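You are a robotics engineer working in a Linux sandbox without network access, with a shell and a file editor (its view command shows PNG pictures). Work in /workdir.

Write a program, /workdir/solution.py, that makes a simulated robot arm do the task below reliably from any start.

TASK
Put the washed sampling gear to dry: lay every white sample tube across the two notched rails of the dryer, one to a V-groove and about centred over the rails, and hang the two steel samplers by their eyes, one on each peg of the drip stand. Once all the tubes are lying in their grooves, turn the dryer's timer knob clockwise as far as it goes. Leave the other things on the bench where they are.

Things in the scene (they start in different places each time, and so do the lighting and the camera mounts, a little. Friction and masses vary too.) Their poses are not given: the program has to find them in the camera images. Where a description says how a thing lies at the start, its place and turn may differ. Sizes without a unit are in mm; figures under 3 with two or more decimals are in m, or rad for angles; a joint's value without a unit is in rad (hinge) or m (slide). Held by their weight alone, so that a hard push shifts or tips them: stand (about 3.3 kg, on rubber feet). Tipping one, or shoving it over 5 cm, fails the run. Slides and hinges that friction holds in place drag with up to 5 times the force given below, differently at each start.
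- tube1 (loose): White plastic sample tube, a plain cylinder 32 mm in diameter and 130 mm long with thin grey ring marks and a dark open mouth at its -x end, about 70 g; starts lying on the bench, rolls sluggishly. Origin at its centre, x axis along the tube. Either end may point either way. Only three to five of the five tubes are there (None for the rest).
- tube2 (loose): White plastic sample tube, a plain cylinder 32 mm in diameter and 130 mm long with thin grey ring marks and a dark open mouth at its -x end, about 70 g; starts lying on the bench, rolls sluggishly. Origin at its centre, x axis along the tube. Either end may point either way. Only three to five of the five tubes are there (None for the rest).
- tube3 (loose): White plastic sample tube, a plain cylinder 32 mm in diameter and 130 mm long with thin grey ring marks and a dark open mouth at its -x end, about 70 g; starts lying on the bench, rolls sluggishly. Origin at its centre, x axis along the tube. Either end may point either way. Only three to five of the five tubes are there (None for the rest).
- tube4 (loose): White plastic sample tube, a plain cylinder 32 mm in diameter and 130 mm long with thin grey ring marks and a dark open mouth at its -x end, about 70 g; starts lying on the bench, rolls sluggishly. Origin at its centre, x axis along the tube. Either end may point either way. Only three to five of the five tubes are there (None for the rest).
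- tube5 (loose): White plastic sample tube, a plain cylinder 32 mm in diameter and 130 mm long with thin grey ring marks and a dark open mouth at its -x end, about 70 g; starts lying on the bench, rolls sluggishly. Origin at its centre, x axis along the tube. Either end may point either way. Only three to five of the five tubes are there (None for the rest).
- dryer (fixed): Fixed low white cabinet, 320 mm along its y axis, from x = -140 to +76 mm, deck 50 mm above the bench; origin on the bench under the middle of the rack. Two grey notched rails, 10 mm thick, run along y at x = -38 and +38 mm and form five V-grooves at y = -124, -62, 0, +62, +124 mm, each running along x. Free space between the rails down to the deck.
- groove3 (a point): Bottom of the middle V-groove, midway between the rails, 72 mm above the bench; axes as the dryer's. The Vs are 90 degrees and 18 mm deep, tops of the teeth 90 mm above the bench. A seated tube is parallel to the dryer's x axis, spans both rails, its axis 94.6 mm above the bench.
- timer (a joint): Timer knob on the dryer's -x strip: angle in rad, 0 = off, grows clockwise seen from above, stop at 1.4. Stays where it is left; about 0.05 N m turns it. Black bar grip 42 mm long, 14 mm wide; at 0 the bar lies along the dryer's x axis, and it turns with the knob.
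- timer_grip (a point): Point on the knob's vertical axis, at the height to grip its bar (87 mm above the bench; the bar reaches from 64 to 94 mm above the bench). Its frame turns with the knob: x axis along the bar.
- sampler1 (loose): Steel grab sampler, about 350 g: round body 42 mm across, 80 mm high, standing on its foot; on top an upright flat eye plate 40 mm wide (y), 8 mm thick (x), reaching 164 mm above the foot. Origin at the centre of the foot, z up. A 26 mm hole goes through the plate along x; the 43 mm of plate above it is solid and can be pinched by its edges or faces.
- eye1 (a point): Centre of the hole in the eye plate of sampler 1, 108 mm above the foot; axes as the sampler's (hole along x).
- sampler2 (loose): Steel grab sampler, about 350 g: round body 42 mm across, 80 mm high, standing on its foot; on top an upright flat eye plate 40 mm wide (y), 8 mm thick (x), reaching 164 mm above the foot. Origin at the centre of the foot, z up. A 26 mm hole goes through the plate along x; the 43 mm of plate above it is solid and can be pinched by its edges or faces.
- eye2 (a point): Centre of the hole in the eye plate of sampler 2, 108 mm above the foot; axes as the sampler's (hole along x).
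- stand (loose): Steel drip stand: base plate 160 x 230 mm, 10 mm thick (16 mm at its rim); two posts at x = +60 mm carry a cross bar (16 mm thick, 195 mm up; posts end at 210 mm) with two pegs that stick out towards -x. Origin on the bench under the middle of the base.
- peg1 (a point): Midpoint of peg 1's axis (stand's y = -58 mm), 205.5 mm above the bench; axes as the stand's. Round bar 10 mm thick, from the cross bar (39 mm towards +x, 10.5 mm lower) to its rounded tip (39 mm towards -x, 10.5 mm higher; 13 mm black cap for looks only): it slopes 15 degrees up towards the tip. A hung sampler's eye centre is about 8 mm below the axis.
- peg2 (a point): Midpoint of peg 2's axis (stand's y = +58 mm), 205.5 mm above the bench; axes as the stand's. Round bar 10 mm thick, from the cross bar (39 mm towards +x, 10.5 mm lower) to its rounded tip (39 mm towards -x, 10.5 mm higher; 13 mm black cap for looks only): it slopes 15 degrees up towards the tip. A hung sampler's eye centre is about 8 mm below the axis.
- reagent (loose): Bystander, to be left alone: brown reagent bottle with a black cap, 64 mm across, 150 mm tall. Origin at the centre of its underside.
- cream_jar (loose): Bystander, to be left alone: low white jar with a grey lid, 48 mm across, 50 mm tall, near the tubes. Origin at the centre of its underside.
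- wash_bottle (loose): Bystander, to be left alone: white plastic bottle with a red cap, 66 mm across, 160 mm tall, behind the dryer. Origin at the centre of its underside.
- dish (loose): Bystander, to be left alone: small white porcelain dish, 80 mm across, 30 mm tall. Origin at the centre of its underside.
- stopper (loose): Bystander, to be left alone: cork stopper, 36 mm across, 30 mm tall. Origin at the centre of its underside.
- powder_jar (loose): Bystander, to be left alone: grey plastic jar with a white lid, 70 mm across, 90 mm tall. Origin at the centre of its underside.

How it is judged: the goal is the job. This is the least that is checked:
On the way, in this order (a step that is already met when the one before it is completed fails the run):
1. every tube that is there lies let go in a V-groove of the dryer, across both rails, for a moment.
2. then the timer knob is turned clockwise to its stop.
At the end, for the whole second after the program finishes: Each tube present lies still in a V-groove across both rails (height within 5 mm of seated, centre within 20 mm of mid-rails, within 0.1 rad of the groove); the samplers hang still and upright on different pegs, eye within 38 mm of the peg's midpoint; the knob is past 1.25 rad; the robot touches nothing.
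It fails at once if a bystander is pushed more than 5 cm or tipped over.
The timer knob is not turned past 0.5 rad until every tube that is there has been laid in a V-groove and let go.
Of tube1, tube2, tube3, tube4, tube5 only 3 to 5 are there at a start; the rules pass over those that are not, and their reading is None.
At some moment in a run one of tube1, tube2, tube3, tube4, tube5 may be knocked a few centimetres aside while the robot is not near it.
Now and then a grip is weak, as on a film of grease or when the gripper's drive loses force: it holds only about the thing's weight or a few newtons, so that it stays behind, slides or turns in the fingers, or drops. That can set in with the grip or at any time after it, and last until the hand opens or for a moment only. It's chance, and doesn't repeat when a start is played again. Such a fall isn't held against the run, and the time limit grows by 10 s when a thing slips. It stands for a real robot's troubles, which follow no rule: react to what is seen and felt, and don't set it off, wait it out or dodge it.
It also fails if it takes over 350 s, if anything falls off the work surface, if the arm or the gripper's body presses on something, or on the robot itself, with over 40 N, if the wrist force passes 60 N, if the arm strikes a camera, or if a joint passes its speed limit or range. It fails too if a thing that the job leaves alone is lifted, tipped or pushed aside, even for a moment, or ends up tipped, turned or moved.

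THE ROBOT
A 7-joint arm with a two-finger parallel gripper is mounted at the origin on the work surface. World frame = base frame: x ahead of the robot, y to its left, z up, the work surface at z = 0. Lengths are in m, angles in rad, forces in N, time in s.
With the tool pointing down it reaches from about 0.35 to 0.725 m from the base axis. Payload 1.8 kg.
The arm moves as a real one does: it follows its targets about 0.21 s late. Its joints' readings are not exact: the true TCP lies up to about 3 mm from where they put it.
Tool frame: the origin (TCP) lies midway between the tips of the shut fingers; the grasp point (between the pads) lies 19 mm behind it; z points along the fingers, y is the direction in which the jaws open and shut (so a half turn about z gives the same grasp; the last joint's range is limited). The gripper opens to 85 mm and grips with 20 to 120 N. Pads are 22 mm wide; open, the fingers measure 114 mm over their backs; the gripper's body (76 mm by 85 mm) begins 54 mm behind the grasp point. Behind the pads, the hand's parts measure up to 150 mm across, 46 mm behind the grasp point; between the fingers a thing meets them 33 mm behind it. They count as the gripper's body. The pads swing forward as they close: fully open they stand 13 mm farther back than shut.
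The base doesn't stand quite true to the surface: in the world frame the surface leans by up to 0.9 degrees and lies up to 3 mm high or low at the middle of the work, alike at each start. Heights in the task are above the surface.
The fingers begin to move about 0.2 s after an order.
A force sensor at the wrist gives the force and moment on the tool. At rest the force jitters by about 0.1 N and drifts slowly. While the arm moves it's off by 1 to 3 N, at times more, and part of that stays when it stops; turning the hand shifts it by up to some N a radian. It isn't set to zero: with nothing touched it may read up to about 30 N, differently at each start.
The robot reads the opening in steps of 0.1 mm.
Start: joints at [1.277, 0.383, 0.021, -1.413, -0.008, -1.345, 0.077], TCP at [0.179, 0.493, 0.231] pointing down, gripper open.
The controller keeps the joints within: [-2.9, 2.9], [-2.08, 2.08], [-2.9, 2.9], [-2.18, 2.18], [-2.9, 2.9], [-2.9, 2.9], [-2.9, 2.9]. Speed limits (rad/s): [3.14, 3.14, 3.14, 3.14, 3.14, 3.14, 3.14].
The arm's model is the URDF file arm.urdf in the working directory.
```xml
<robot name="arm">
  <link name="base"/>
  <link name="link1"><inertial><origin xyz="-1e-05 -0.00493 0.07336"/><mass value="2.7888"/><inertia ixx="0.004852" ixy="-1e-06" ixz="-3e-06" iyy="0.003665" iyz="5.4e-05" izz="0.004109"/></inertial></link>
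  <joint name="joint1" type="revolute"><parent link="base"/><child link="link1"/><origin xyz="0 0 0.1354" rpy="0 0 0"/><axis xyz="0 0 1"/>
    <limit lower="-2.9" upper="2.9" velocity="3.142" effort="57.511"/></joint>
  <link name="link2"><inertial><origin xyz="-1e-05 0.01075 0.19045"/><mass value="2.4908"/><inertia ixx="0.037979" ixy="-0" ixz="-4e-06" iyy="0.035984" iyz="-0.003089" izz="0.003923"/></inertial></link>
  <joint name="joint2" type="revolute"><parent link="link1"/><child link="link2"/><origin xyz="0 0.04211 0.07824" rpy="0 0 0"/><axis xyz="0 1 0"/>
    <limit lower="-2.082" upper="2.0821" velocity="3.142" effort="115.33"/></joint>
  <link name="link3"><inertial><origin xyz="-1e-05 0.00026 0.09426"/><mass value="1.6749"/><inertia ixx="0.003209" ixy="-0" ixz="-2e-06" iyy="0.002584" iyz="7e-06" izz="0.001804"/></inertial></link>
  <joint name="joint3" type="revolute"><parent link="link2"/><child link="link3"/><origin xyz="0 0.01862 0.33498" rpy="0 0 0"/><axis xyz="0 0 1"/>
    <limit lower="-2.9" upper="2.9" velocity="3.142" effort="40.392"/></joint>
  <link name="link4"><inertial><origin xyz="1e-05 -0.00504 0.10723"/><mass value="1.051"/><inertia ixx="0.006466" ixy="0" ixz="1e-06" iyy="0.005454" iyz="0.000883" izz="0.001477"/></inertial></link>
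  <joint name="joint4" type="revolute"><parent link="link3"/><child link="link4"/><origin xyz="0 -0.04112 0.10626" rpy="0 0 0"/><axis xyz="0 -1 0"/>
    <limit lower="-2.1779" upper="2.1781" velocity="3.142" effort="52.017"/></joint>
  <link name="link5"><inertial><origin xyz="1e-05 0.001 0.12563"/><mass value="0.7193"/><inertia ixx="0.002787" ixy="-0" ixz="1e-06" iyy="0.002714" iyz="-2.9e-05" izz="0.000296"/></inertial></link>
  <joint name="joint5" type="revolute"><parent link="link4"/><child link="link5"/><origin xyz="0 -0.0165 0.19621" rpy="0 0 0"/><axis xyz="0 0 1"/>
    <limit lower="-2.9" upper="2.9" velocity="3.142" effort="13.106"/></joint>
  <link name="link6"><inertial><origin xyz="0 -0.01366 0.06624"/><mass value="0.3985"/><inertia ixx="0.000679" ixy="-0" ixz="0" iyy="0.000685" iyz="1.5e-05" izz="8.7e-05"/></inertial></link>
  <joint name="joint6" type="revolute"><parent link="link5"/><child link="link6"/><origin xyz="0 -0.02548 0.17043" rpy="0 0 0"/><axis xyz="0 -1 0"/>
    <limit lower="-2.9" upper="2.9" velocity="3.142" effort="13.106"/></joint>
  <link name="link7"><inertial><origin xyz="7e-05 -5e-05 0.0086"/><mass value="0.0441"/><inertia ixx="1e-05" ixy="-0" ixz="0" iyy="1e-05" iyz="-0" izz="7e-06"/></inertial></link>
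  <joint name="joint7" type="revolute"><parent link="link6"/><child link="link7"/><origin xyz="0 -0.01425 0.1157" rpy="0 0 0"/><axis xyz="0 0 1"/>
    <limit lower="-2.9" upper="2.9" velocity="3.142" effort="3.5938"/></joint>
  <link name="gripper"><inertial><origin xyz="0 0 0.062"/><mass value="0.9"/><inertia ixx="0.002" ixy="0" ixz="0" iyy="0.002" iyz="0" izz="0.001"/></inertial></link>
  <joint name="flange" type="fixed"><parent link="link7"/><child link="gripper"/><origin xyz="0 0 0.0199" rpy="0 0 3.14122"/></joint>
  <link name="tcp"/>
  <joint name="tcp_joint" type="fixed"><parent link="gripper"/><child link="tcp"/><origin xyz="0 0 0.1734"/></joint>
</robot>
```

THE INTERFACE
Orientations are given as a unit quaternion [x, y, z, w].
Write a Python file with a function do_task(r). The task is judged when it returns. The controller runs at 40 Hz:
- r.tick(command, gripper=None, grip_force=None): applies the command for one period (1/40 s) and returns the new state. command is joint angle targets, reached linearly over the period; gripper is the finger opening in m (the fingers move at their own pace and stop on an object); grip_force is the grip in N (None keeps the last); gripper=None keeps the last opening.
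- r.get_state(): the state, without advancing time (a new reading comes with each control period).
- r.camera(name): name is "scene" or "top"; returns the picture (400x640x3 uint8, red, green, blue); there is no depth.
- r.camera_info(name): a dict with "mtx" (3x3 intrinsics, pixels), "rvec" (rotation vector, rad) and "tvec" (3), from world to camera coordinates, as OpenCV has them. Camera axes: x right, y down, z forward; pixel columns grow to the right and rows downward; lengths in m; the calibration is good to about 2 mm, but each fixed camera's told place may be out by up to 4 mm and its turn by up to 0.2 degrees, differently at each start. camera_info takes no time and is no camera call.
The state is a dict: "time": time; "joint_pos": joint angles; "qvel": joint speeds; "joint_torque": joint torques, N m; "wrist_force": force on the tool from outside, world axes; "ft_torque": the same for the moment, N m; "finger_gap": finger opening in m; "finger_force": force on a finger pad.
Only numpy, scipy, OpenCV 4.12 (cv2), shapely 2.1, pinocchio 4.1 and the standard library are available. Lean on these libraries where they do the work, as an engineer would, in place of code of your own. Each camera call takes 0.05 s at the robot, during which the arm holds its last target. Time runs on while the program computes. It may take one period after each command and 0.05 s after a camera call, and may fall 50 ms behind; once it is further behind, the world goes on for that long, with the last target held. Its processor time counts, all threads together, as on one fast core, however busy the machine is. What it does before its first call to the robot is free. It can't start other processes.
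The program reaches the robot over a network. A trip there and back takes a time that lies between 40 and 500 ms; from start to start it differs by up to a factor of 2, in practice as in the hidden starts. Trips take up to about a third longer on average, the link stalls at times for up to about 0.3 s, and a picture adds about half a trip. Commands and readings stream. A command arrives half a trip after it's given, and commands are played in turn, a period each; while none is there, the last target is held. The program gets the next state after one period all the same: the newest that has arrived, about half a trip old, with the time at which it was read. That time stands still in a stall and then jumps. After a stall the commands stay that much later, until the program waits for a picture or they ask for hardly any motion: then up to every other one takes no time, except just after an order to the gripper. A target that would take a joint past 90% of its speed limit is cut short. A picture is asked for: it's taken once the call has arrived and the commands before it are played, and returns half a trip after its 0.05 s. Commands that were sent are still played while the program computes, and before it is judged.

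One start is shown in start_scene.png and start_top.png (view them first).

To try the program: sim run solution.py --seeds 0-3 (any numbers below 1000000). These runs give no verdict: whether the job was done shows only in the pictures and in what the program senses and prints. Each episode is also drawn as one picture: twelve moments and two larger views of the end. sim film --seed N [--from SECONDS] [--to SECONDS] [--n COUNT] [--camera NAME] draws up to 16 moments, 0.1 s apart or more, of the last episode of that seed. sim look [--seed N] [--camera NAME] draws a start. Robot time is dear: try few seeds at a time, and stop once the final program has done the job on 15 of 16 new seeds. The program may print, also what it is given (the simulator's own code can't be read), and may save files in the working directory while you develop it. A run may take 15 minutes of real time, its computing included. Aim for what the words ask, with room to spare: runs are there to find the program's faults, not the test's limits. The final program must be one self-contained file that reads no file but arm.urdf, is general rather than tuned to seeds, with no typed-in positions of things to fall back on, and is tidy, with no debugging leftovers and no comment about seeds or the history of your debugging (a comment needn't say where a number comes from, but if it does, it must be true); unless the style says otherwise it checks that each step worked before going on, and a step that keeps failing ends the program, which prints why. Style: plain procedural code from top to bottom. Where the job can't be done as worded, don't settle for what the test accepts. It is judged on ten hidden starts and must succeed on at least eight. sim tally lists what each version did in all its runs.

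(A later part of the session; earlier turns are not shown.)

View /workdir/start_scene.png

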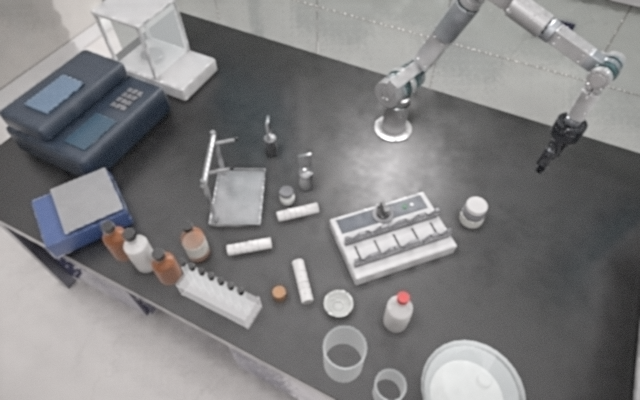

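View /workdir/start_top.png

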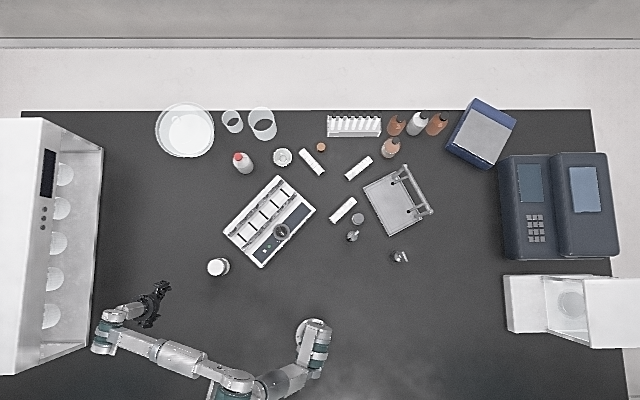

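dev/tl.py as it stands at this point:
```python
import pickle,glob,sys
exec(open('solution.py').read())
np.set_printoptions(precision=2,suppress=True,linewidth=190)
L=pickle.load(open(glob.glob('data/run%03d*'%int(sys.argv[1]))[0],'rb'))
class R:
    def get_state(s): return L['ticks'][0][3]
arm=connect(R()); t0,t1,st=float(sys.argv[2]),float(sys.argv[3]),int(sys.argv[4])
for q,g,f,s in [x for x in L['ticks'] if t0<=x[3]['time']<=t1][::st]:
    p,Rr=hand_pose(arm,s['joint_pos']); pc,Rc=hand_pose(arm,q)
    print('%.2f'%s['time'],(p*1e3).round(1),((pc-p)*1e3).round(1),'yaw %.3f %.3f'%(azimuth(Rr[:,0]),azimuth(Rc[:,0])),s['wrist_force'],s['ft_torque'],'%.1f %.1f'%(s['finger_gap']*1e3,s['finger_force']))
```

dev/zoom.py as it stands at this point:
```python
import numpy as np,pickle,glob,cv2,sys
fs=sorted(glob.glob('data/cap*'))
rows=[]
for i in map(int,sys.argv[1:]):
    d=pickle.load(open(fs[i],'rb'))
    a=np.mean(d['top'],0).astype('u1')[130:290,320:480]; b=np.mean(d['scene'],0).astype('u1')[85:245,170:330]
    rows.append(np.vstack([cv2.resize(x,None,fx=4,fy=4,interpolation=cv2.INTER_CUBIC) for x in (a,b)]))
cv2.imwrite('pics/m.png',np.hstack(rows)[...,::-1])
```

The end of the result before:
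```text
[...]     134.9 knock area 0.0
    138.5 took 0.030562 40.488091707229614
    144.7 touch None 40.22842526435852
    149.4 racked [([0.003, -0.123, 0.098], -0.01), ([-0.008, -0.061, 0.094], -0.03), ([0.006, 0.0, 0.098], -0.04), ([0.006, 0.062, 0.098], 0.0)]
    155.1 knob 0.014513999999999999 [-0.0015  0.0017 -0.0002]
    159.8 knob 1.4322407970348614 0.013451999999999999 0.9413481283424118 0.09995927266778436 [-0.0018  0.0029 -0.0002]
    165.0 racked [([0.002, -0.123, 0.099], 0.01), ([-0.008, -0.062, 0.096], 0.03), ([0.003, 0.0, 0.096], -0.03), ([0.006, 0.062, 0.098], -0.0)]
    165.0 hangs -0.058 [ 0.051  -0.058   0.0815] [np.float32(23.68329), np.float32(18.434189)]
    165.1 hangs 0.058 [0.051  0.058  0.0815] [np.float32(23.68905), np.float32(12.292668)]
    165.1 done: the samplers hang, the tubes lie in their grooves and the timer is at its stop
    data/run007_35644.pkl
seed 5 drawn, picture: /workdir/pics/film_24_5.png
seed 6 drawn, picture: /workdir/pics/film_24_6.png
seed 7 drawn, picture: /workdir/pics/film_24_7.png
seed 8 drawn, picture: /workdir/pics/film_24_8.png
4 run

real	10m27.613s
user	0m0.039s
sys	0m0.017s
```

```bash
cd /workdir; cat > dev/pp.py <<'E'
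import pickle,glob,cv2,numpy as np,sys
z=lambda x:cv2.resize(x,None,fx=3,fy=3,interpolation=cv2.INTER_CUBIC)
rows=[]
for a in sys.argv[1:]:
    n,t=a.split(':'); L=pickle.load(open(glob.glob('data/run%03d*'%int(n))[0],'rb')); P=L['pics']
    i=min([i for i in range(len(P)) if P[i][0]=='top'],key=lambda i:abs(P[i][1]-float(t)))
    row=np.hstack([z(P[i][2][120:300,170:490]),z(P[i+1][2][130:310,175:515])]); cv2.putText(row,'%s %.0f'%(n,P[i][1]),(5,25),0,.8,(255,255,0),2); rows.append(row)
cv2.imwrite('pics/m.png',np.vstack(rows)[...,::-1])
E
python3 dev/pp.py 5:0 5:72 5:126; cp pics/m.png pics/m1.png; python3 dev/pp.py 8:93 8:103 8:199;  cp pics/m.png pics/m2.png; python3 dev/pp.py 7:0 7:91 7:199; python3 dev/tl.py 8 82 91 6;  python3 dev/tl.py 8 98.5 101 4; python3 dev/tl.py 8 192 197 8
```

View /workdir/pics/m1.png

View /workdir/pics/m2.png

View /workdir/pics/m.png

```text
82.01 [367.2 127.6   7.8] [-0.1  0.3 -0.8] yaw 0.342 0.343 [1.   2.82 0.5 ] [ 0.05 -0.03  0.  ] 59.9 0.0
82.15 [367.2 127.7   7.2] [-0.1  0.2 -0.2] yaw 0.343 0.343 [1.25 2.87 0.58] [ 0.06 -0.04  0.  ] 59.9 0.0
82.29 [367.3 127.7   7.1] [-0.1  0.1 -0.1] yaw 0.343 0.343 [1.21 3.   0.31] [ 0.06 -0.03  0.01] 59.9 0.0
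82.45 [367.2 127.7   7. ] [-0.   0.1 -0. ] yaw 0.343 0.343 [1.54 2.87 0.65] [ 0.06 -0.04  0.01] 59.0 0.0
82.61 [367.2 127.7   7. ] [-0.   0.1 -0. ] yaw 0.343 0.343 [1.5  2.6  0.46] [ 0.05 -0.03  0.02] 49.8 0.0
82.76 [367.2 127.7   7. ] [-0.   0.1 -0. ] yaw 0.343 0.343 [1.46 2.56 0.85] [ 0.06 -0.03  0.01] 40.8 0.0
82.91 [367.2 127.7   7. ] [0.  0.1 0. ] yaw 0.343 0.343 [1.36 3.13 0.2 ] [-0.03 -0.07  0.02] 31.9 1.7
83.05 [367.4 127.7   7.2] [-0.2  0.1 -0.2] yaw 0.343 0.343 [0.9  2.97 4.39] [0.09 0.01 0.01] 30.6 40.6
83.20 [367.4 127.7   7. ] [-0.2  0.1 -0. ] yaw 0.343 0.343 [1.53 2.83 1.89] [ 0.07 -0.02  0.01] 31.4 16.0
83.34 [367.2 127.8   7. ] [-0.   0.1  0. ] yaw 0.343 0.343 [0.91 2.69 0.12] [ 0.04 -0.02  0.  ] 31.5 10.7
83.50 [367.2 127.8   7. ] [-0.   0.1  3. ] yaw 0.343 0.343 [1.27 2.86 0.31] [ 0.05 -0.03  0.  ] 31.5 10.7
83.66 [367.2 127.8   7. ] [-0.   0.1 19.8] yaw 0.343 0.343 [1.24 2.88 0.24] [ 0.04 -0.03  0.  ] 31.5 10.7
83.81 [367.  127.7   7.2] [ 0.2  0.1 24.8] yaw 0.342 0.343 [ 1.69  2.01 -0.62] [ 0.06 -0.04  0.  ] 31.5 10.7
83.96 [363.3 126.   17.4] [ 3.8  1.8 25.5] yaw 0.342 0.343 [ 0.05  1.27 -0.42] [0.01 0.04 0.  ] 31.5 10.6
84.11 [367.  127.9  28. ] [ 0.2 -0.  39.2] yaw 0.343 0.343 [0.97 1.95 0.62] [ 0.05 -0.02  0.  ] 31.5 10.6
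84.26 [366.5 127.9  37.2] [ 0.7 -0.1 40.8] yaw 0.343 0.343 [ 1.05  2.33 -0.28] [ 0.05 -0.02 -0.  ] 31.5 10.6
84.40 [366.9 128.2  55. ] [ 0.3 -0.4 23. ] yaw 0.344 0.388 [0.58 2.25 0.8 ] [ 0.04 -0.03  0.  ] 31.5 10.6
84.56 [367.2 128.6  71.5] [-0.  -0.7  6.5] yaw 0.344 0.601 [1.56 2.17 0.17] [ 0.05 -0.02  0.  ] 31.5 10.6
84.70 [367.  128.2  76.3] [ 0.2 -0.4  1.7] yaw 0.366 0.767 [0.44 3.34 0.62] [ 0.03 -0.03 -0.01] 31.5 10.6
84.85 [366.8 128.   77.4] [ 0.4 -0.2 -0.7] yaw 0.494 0.778 [ 0.07  4.18 -0.44] [ 0.07 -0.02 -0.01] 31.5 10.6
85.01 [366.7 128.   77.7] [  0.5  -0.1 -18.4] yaw 0.681 0.778 [0.35 4.47 0.09] [ 0.09 -0.01  0.01] 31.5 10.6
85.16 [366.8 128.   77.7] [  0.4  -0.1 -40.9] yaw 0.762 0.778 [-0.32  4.78 -0.06] [0.08 0.   0.02] 31.5 10.6
85.28 [370.5 129.5  72.7] [ -3.3  -1.6 -40.6] yaw 0.777 0.778 [0.63 4.41 0.19] [ 0.09 -0.01  0.01] 31.5 10.6
85.46 [368.8 128.7  50.3] [-1.6 -0.9 -8.1] yaw 0.782 0.778 [-0.3   3.15  5.  ] [ 0.14 -0.    0.01] 30.4 44.0
85.60 [370.2 127.9  39.8] [-3.  -0.1 34. ] yaw 0.780 0.778 [-1.86  3.21  7.98] [ 0.5  -0.06  0.11] 30.4 44.6
85.74 [370.3 127.9  39. ] [-3.1 -0.  68.7] yaw 0.782 0.778 [-1.28  3.9   6.59] [ 0.27 -0.12  0.04] 30.4 44.5
85.88 [364.8 125.2  52.6] [ 2.4  2.6 69.1] yaw 0.778 0.778 [-0.94  4.42 -0.74] [0.06 0.05 0.01] 30.4 43.6
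86.06 [366.8 126.1  88.1] [ 0.9  2.5 33.9] yaw 0.780 0.778 [-0.27  4.1   0.39] [ 0.09 -0.   -0.  ] 30.4 43.6
86.20 [366.4 128.1 109.8] [ 7.4  9.7 12.2] yaw 0.783 0.778 [-1.01  5.55  0.41] [ 0.14  0.01 -0.  ] 30.4 43.6
86.36 [366.4 127.6 118.6] [21.6 34.2  3.4] yaw 0.780 0.778 [-0.13  5.01  0.89] [0.09 0.01 0.01] 30.4 43.6
86.49 [371.2 131.4 122.1] [35.6 69.3 -0.1] yaw 0.776 0.778 [-0.43  4.52  0.9 ] [0.04 0.   0.  ] 30.4 43.6
86.64 [382.4 146.  122.9] [ 41.6 102.9  -0.9] yaw 0.768 0.778 [-0.89  4.83  0.4 ] [ 0.04  0.04 -0.01] 30.4 43.6
86.81 [400.5 181.3 123.1] [ 34.7 114.3  -1.1] yaw 0.770 0.778 [1.09 2.91 1.6 ] [0.04 0.   0.01] 30.4 43.6
86.95 [416.5 221.9 123. ] [ 24. 108.  -1.] yaw 0.772 0.778 [-0.59  5.57 -1.15] [ 0.07 -0.02  0.01] 30.4 43.6
87.10 [430.9 266.7 122.9] [11.3 78.9 -0.9] yaw 0.769 0.778 [ 0.68  4.87 -0.95] [ 0.09 -0.01  0.01] 30.4 43.6
87.26 [438.3 311.3 122.6] [ 4.  36.4 -0.6] yaw 0.773 0.778 [ 0.55  4.18 -0.7 ] [ 0.13 -0.02  0.01] 30.4 43.6
87.41 [440.8 337.3 122.2] [  1.5  10.4 -10.8] yaw 0.776 0.778 [ 0.43  3.86 -0.96] [ 0.13 -0.03  0.02] 30.4 43.6
87.56 [441.4 346.4 121.8] [  1.    1.2 -18.2] yaw 0.777 0.778 [0.22 4.07 0.95] [ 0.1  -0.    0.02] 30.4 43.6
87.70 [441.4 347.4 117.5] [  0.9   0.2 -13.9] yaw 0.778 0.778 [-1.71  2.99  1.37] [-0.02  0.13  0.01] 30.4 43.6
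87.85 [443.8 349.3 108.9] [-1.4 -1.6 -5.3] yaw 0.778 0.778 [-0.44  3.45 -0.35] [ 0.07  0.01 -0.  ] 30.4 43.6
87.99 [442.  347.9 105.2] [ 0.3 -0.3 -1.6] yaw 0.778 0.778 [-0.27  4.18  0.29] [0.09 0.01 0.01] 30.4 43.6
88.14 [442.4 347.7 104.2] [-0.  -0.  -0.6] yaw 0.778 0.778 [0.28 4.41 0.02] [0.1  0.01 0.01] 30.4 43.6
88.30 [442.4 347.6 103.9] [-0.   0.  -0.3] yaw 0.778 0.778 [-0.28  4.4  -0.37] [ 0.1 -0.   0. ] 30.4 43.6
88.45 [442.3 347.6 103.7] [ 0.   0.  -1.2] yaw 0.778 0.778 [-0.01  4.39 -0.05] [ 0.11 -0.    0.01] 30.4 43.6
88.61 [442.4 347.6 103.7] [-0.   0.1 -3.2] yaw 0.778 0.778 [-0.03  4.41  0.  ] [0.11 0.   0.02] 30.4 43.6
88.76 [442.4 347.6 103. ] [-0.   0.  -4.6] yaw 0.778 0.778 [-0.28  4.5   0.16] [0.11 0.   0.  ] 30.4 43.6
88.90 [442.4 347.6 101.4] [-0.   0.  -5.1] yaw 0.778 0.778 [-0.53  4.22  0.45] [0.09 0.01 0.  ] 30.4 43.6
89.05 [442.4 347.6  99.4] [-0.   0.  -5.2] yaw 0.778 0.778 [-0.24  4.31  0.25] [ 0.09 -0.    0.01] 30.4 43.6
89.18 [442.3 347.6  97.5] [ 0.   0.  -5.4] yaw 0.778 0.778 [-0.24  4.01  0.31] [0.1 0.  0. ] 30.4 43.6
89.35 [442.5 347.6  95.6] [-0.2  0.1 -5.6] yaw 0.778 0.778 [-0.03  4.05  2.32] [0.02 0.14 0.  ] 30.4 43.8
89.51 [443.  347.8  94.6] [-0.2 -0.1  0.7] yaw 0.775 0.776 [-1.02  4.28  8.32] [-0.14  0.41 -0.01] 30.4 44.2
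89.66 [443.2 348.   93.7] [-0.5 -0.4  1.5] yaw 0.775 0.776 [-1.73  4.42 12.22] [-0.3   0.64 -0.03] 30.4 44.6
89.81 [443.1 347.9  93.8] [-0.4 -0.3  1.4] yaw 0.775 0.776 [-0.92  5.28 12.18] [-0.1   0.47 -0.03] 30.4 44.6
89.96 [442.6 348.1  93.2] [ 0.1 -0.5  2. ] yaw 0.772 0.776 [-1.33  4.67  1.6 ] [0.14 0.05 0.01] 35.6 0.0
90.10 [442.9 345.6  93.2] [-0.2  2.   2. ] yaw 0.776 0.776 [1.25 3.07 0.82] [-0.   -0.08  0.01] 41.5 0.0
90.25 [441.6 346.7  93.1] [1.1 1.  2.1] yaw 0.775 0.776 [-0.91  5.26  0.64] [0.15 0.02 0.01] 46.0 0.0
90.41 [441.6 346.5  93.1] [1.1 1.1 9.5] yaw 0.776 0.776 [-0.1   4.73  0.51] [0.1 0.  0. ] 46.0 0.0
90.55 [442.1 346.9  94. ] [ 0.6  0.7 28.8] yaw 0.776 0.776 [-0.29  4.39  0.99] [0.1  0.01 0.  ] 46.0 0.0
90.71 [442.1 347.2  97.8] [ 0.6  0.4 32.4] yaw 0.776 0.776 [-0.09  4.6   0.36] [0.11 0.01 0.01] 46.0 0.0
90.86 [442.8 347.5 112.4] [-0.1  0.1 24.3] yaw 0.777 0.776 [-0.27  4.51  0.38] [ 0.1  -0.    0.01] 46.0 0.0
91.00 [443.1 347.9 125.3] [-0.4 -0.3 39.1] yaw 0.777 0.776 [0.05 4.21 1.97] [0.1  0.01 0.01] 46.0 0.0
98.50 [455.4 346.6 116.9] [ 3.6  2.3 -4.8] yaw 0.520 0.519 [0.9  3.44 3.72] [-0.14  0.2   0.06] 59.9 0.0
98.58 [456.  346.8 115.5] [ 3.   2.  -3.4] yaw 0.520 0.519 [1.34 3.34 3.57] [-0.15  0.2   0.07] 59.9 0.0
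98.69 [457.5 347.6 113.9] [ 1.5  1.3 -1.8] yaw 0.520 0.519 [0.99 2.91 3.67] [-0.14  0.21  0.06] 59.9 0.0
98.79 [458.3 348.1 112.6] [ 0.7  0.8 -0.5] yaw 0.519 0.519 [0.97 3.1  3.39] [-0.14  0.21  0.05] 59.9 0.0
98.90 [458.8 348.4 112.2] [ 0.2  0.4 -0.1] yaw 0.519 0.519 [1.21 3.55 3.52] [-0.14  0.21  0.05] 59.9 0.0
98.98 [458.9 348.6 112.1] [ 0.1  0.3 -0. ] yaw 0.519 0.519 [0.81 3.49 3.58] [-0.14  0.22  0.05] 59.9 0.0
99.09 [459.  348.6 112.1] [ 0.   0.2 -0. ] yaw 0.519 0.519 [0.76 3.35 3.61] [-0.14  0.22  0.05] 59.9 0.0
99.18 [459.  348.7 112.1] [-0.   0.1 -0. ] yaw 0.519 0.519 [1.05 3.2  3.53] [-0.14  0.22  0.06] 59.9 0.0
99.28 [459.1 348.7 112.1] [-0.1  0.1 -0. ] yaw 0.519 0.519 [0.73 3.33 3.96] [-0.15  0.21  0.06] 57.6 0.0
99.39 [459.  348.7 112. ] [-0.   0.1  0. ] yaw 0.519 0.519 [0.86 3.4  3.93] [-0.15  0.21  0.04] 51.3 0.0
99.47 [459.1 348.7 112. ] [-0.1  0.1  0. ] yaw 0.519 0.519 [1.33 3.19 3.58] [-0.14  0.21  0.05] 46.1 0.0
99.60 [459.1 348.7 112.1] [-0.1  0.1 -0. ] yaw 0.519 0.519 [0.63 3.14 3.88] [-0.15  0.22  0.05] 39.3 0.0
99.69 [459.  348.7 112. ] [-0.   0.1  0. ] yaw 0.519 0.519 [0.63 3.39 3.77] [-0.15  0.21  0.05] 33.6 0.0
99.79 [459.  349.  112.1] [ 0.  -0.1 -0.1] yaw 0.519 0.519 [-0.16  3.64  4.15] [0.01 0.26 0.12] 27.6 0.6
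99.89 [459.2 350.3 112.9] [-0.2 -1.5 -0.9] yaw 0.518 0.519 [-2.2   4.53  7.5 ] [0.28 0.43 0.3 ] 21.7 2.3
100.00 [459.9 351.  113.7] [-0.9 -2.1 -1.6] yaw 0.518 0.519 [-2.05  4.51  8.7 ] [0.37 0.35 0.29] 18.1 2.7
100.10 [459.9 351.  113.7] [-0.9 -2.2 -1.6] yaw 0.518 0.519 [-1.97  4.78  7.76] [0.31 0.35 0.29] 18.1 2.3
100.18 [459.8 351.  113.7] [-0.8 -2.2 -1.6] yaw 0.518 0.519 [-1.98  4.67  8.16] [0.32 0.35 0.28] 18.1 2.3
100.28 [459.9 351.  113.7] [-0.9 -2.2 -1.6] yaw 0.519 0.519 [-1.98  4.73  8.17] [0.34 0.35 0.29] 18.1 2.4
100.40 [459.9 350.8 113.6] [-0.9 -2.  -1.5] yaw 0.520 0.519 [-0.84  4.24  6.39] [0.12 0.27 0.19] 19.5 1.0
100.50 [461.2 348.5 112.9] [-2.2  0.4 -0.9] yaw 0.516 0.519 [1.62 3.5  3.97] [-0.13  0.22  0.06] 32.9 0.0
100.58 [462.  347.4 112.7] [-3.   1.4 -0.7] yaw 0.514 0.519 [1.36 3.29 4.25] [-0.15  0.21  0.04] 43.4 0.0
100.65 [462.2 347.  112.7] [-3.2  1.8 -0.7] yaw 0.513 0.519 [1.1  3.31 4.08] [-0.14  0.21  0.05] 53.9 0.0
100.65 [462.2 347.  112.7] [-3.2  1.8 -0.7] yaw 0.513 0.519 [1.1  3.31 4.08] [-0.14  0.21  0.05] 53.9 0.0
100.65 [462.2 347.  112.7] [-3.2  1.8 -0.7] yaw 0.513 0.519 [1.1  3.31 4.08] [-0.14  0.21  0.05] 53.9 0.0
101.00 [461.4 348.1 112.7] [-3.1  0.4  0.6] yaw 0.515 0.519 [0.75 3.5  3.74] [-0.13  0.22  0.07] 59.9 0.0
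192.01 [456.1 189.6  74. ] [ 0.1 -0.3 -0. ] yaw -0.511 -0.619 [ 0.27 -0.14  3.61] [0.09 0.08 0.26] 13.5 29.1
192.20 [456.2 189.7  74. ] [ 0.1 -0.4 -0. ] yaw -0.570 -0.648 [ 0.41 -1.14  3.46] [0.06 0.08 0.27] 13.5 29.1
192.41 [456.2 189.7  74. ] [ 0.1 -0.4 -0. ] yaw -0.610 -0.667 [ 0.2  -1.14  3.31] [0.07 0.07 0.27] 13.5 29.1
192.62 [456.3 189.6  74. ] [-0.  -0.3 -0. ] yaw -0.637 -0.667 [ 0.06 -0.77  3.09] [0.21 0.15 0.71] 13.5 29.4
192.82 [456.3 189.6  74. ] [-0.  -0.3 -0. ] yaw -0.654 -0.667 [-1.31  0.19  4.3 ] [0.33 0.21 1.11] 13.5 34.3
193.02 [456.3 189.6  74. ] [-0.  -0.3 -0. ] yaw -0.659 -0.667 [-1.4  -0.07  5.25] [0.31 0.21 1.22] 13.5 36.8
193.20 [456.3 189.6  74. ] [-0.  -0.3 -0. ] yaw -0.660 -0.667 [-1.35 -0.1   5.71] [0.31 0.21 1.23] 13.5 37.2
193.42 [456.3 189.6  74. ] [ 0.  -0.3 -0. ] yaw -0.660 -0.654 [-1.23 -0.05  5.68] [0.31 0.2  1.23] 13.5 37.2
193.61 [456.3 189.6  74. ] [ 0.1 -0.3 -0. ] yaw -0.660 -0.634 [-0.83  0.12  5.41] [0.31 0.21 1.22] 13.5 37.2
193.81 [456.3 189.6  74. ] [ 0.1 -0.3 -0. ] yaw -0.650 -0.632 [-0.81 -0.16  5.35] [0.24 0.17 1.03] 13.5 32.9
194.02 [456.3 189.7  74. ] [ 0.1 -0.4  0. ] yaw -0.641 -0.632 [-0.63 -0.8   5.51] [0.17 0.13 0.83] 13.5 30.1
194.08 [456.3 189.7  74. ] [ 0.1 -0.4  0. ] yaw -0.639 -0.632 [-0.53 -0.82  5.29] [0.14 0.12 0.76] 13.5 29.8
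194.41 [455.8 188.8  73.1] [0.6 0.5 0.9] yaw -0.639 -0.632 [ 0.21 -2.28  0.54] [-0.07  0.01  0.07] 19.1 0.0
194.60 [455.8 188.4  73.1] [0.5 0.9 0.9] yaw -0.636 -0.632 [-0.19 -1.97  0.57] [-0.08  0.01  0.08] 21.6 0.0
194.81 [455.9 188.1  73.1] [0.5 1.2 0.9] yaw -0.634 -0.632 [ 0.22 -2.19  0.67] [-0.09  0.01  0.08] 25.7 0.0
195.02 [456.3 188.3  73.4] [0.1 1.  0.6] yaw -0.634 -0.632 [-0.12 -2.55  0.12] [-0.09  0.    0.07] 29.9 0.0
195.22 [456.4 188.4  73.5] [-0.   0.9  2.8] yaw -0.634 -0.632 [ 0.1  -2.4   0.51] [-0.08 -0.    0.08] 30.0 0.0
195.42 [456.3 188.8  73.5] [ 0.1  0.5 27.8] yaw -0.633 -0.632 [-0.13 -2.03  0.14] [-0.08  0.01  0.08] 30.0 0.0
195.61 [456.1 188.9  73.8] [ 0.3  0.4 40.2] yaw -0.633 -0.632 [ 0.12 -2.03 -0.21] [-0.07 -0.01  0.08] 30.0 0.0
195.82 [456.3 189.   88.3] [ 0.1  0.2 39. ] yaw -0.632 -0.632 [ 1.28 -1.89  0.7 ] [-0.08  0.01  0.08] 30.0 0.0
196.02 [456.9 189.4 108.6] [-0.6 -0.1 66.7] yaw -0.631 -0.632 [ 0.09 -2.42  0.78] [-0.08  0.01  0.08] 30.0 0.0
196.20 [455.9 189.4 118.6] [ 0.5 -0.2 98.2] yaw -0.631 -0.632 [ 0.23 -3.38 -0.15] [-0.1   0.01  0.09] 30.0 0.0
196.40 [456.2 189.9 152.2] [ 0.1 -0.4 70.9] yaw -0.631 -0.631 [ 0.92 -3.39  0.22] [-0.07  0.01  0.06] 30.0 0.0
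196.62 [456.8 190.4 200.7] [-5.8 14.3 22.4] yaw -0.630 -0.559 [ 0.05 -1.81  0.83] [-0.09  0.    0.09] 30.0 0.0
196.81 [456.2 190.4 219.4] [-28.1  67.4   3.7] yaw -0.629 -0.301 [ 0.67 -2.77  0.78] [-0.08  0.01  0.08] 30.0 0.0
```

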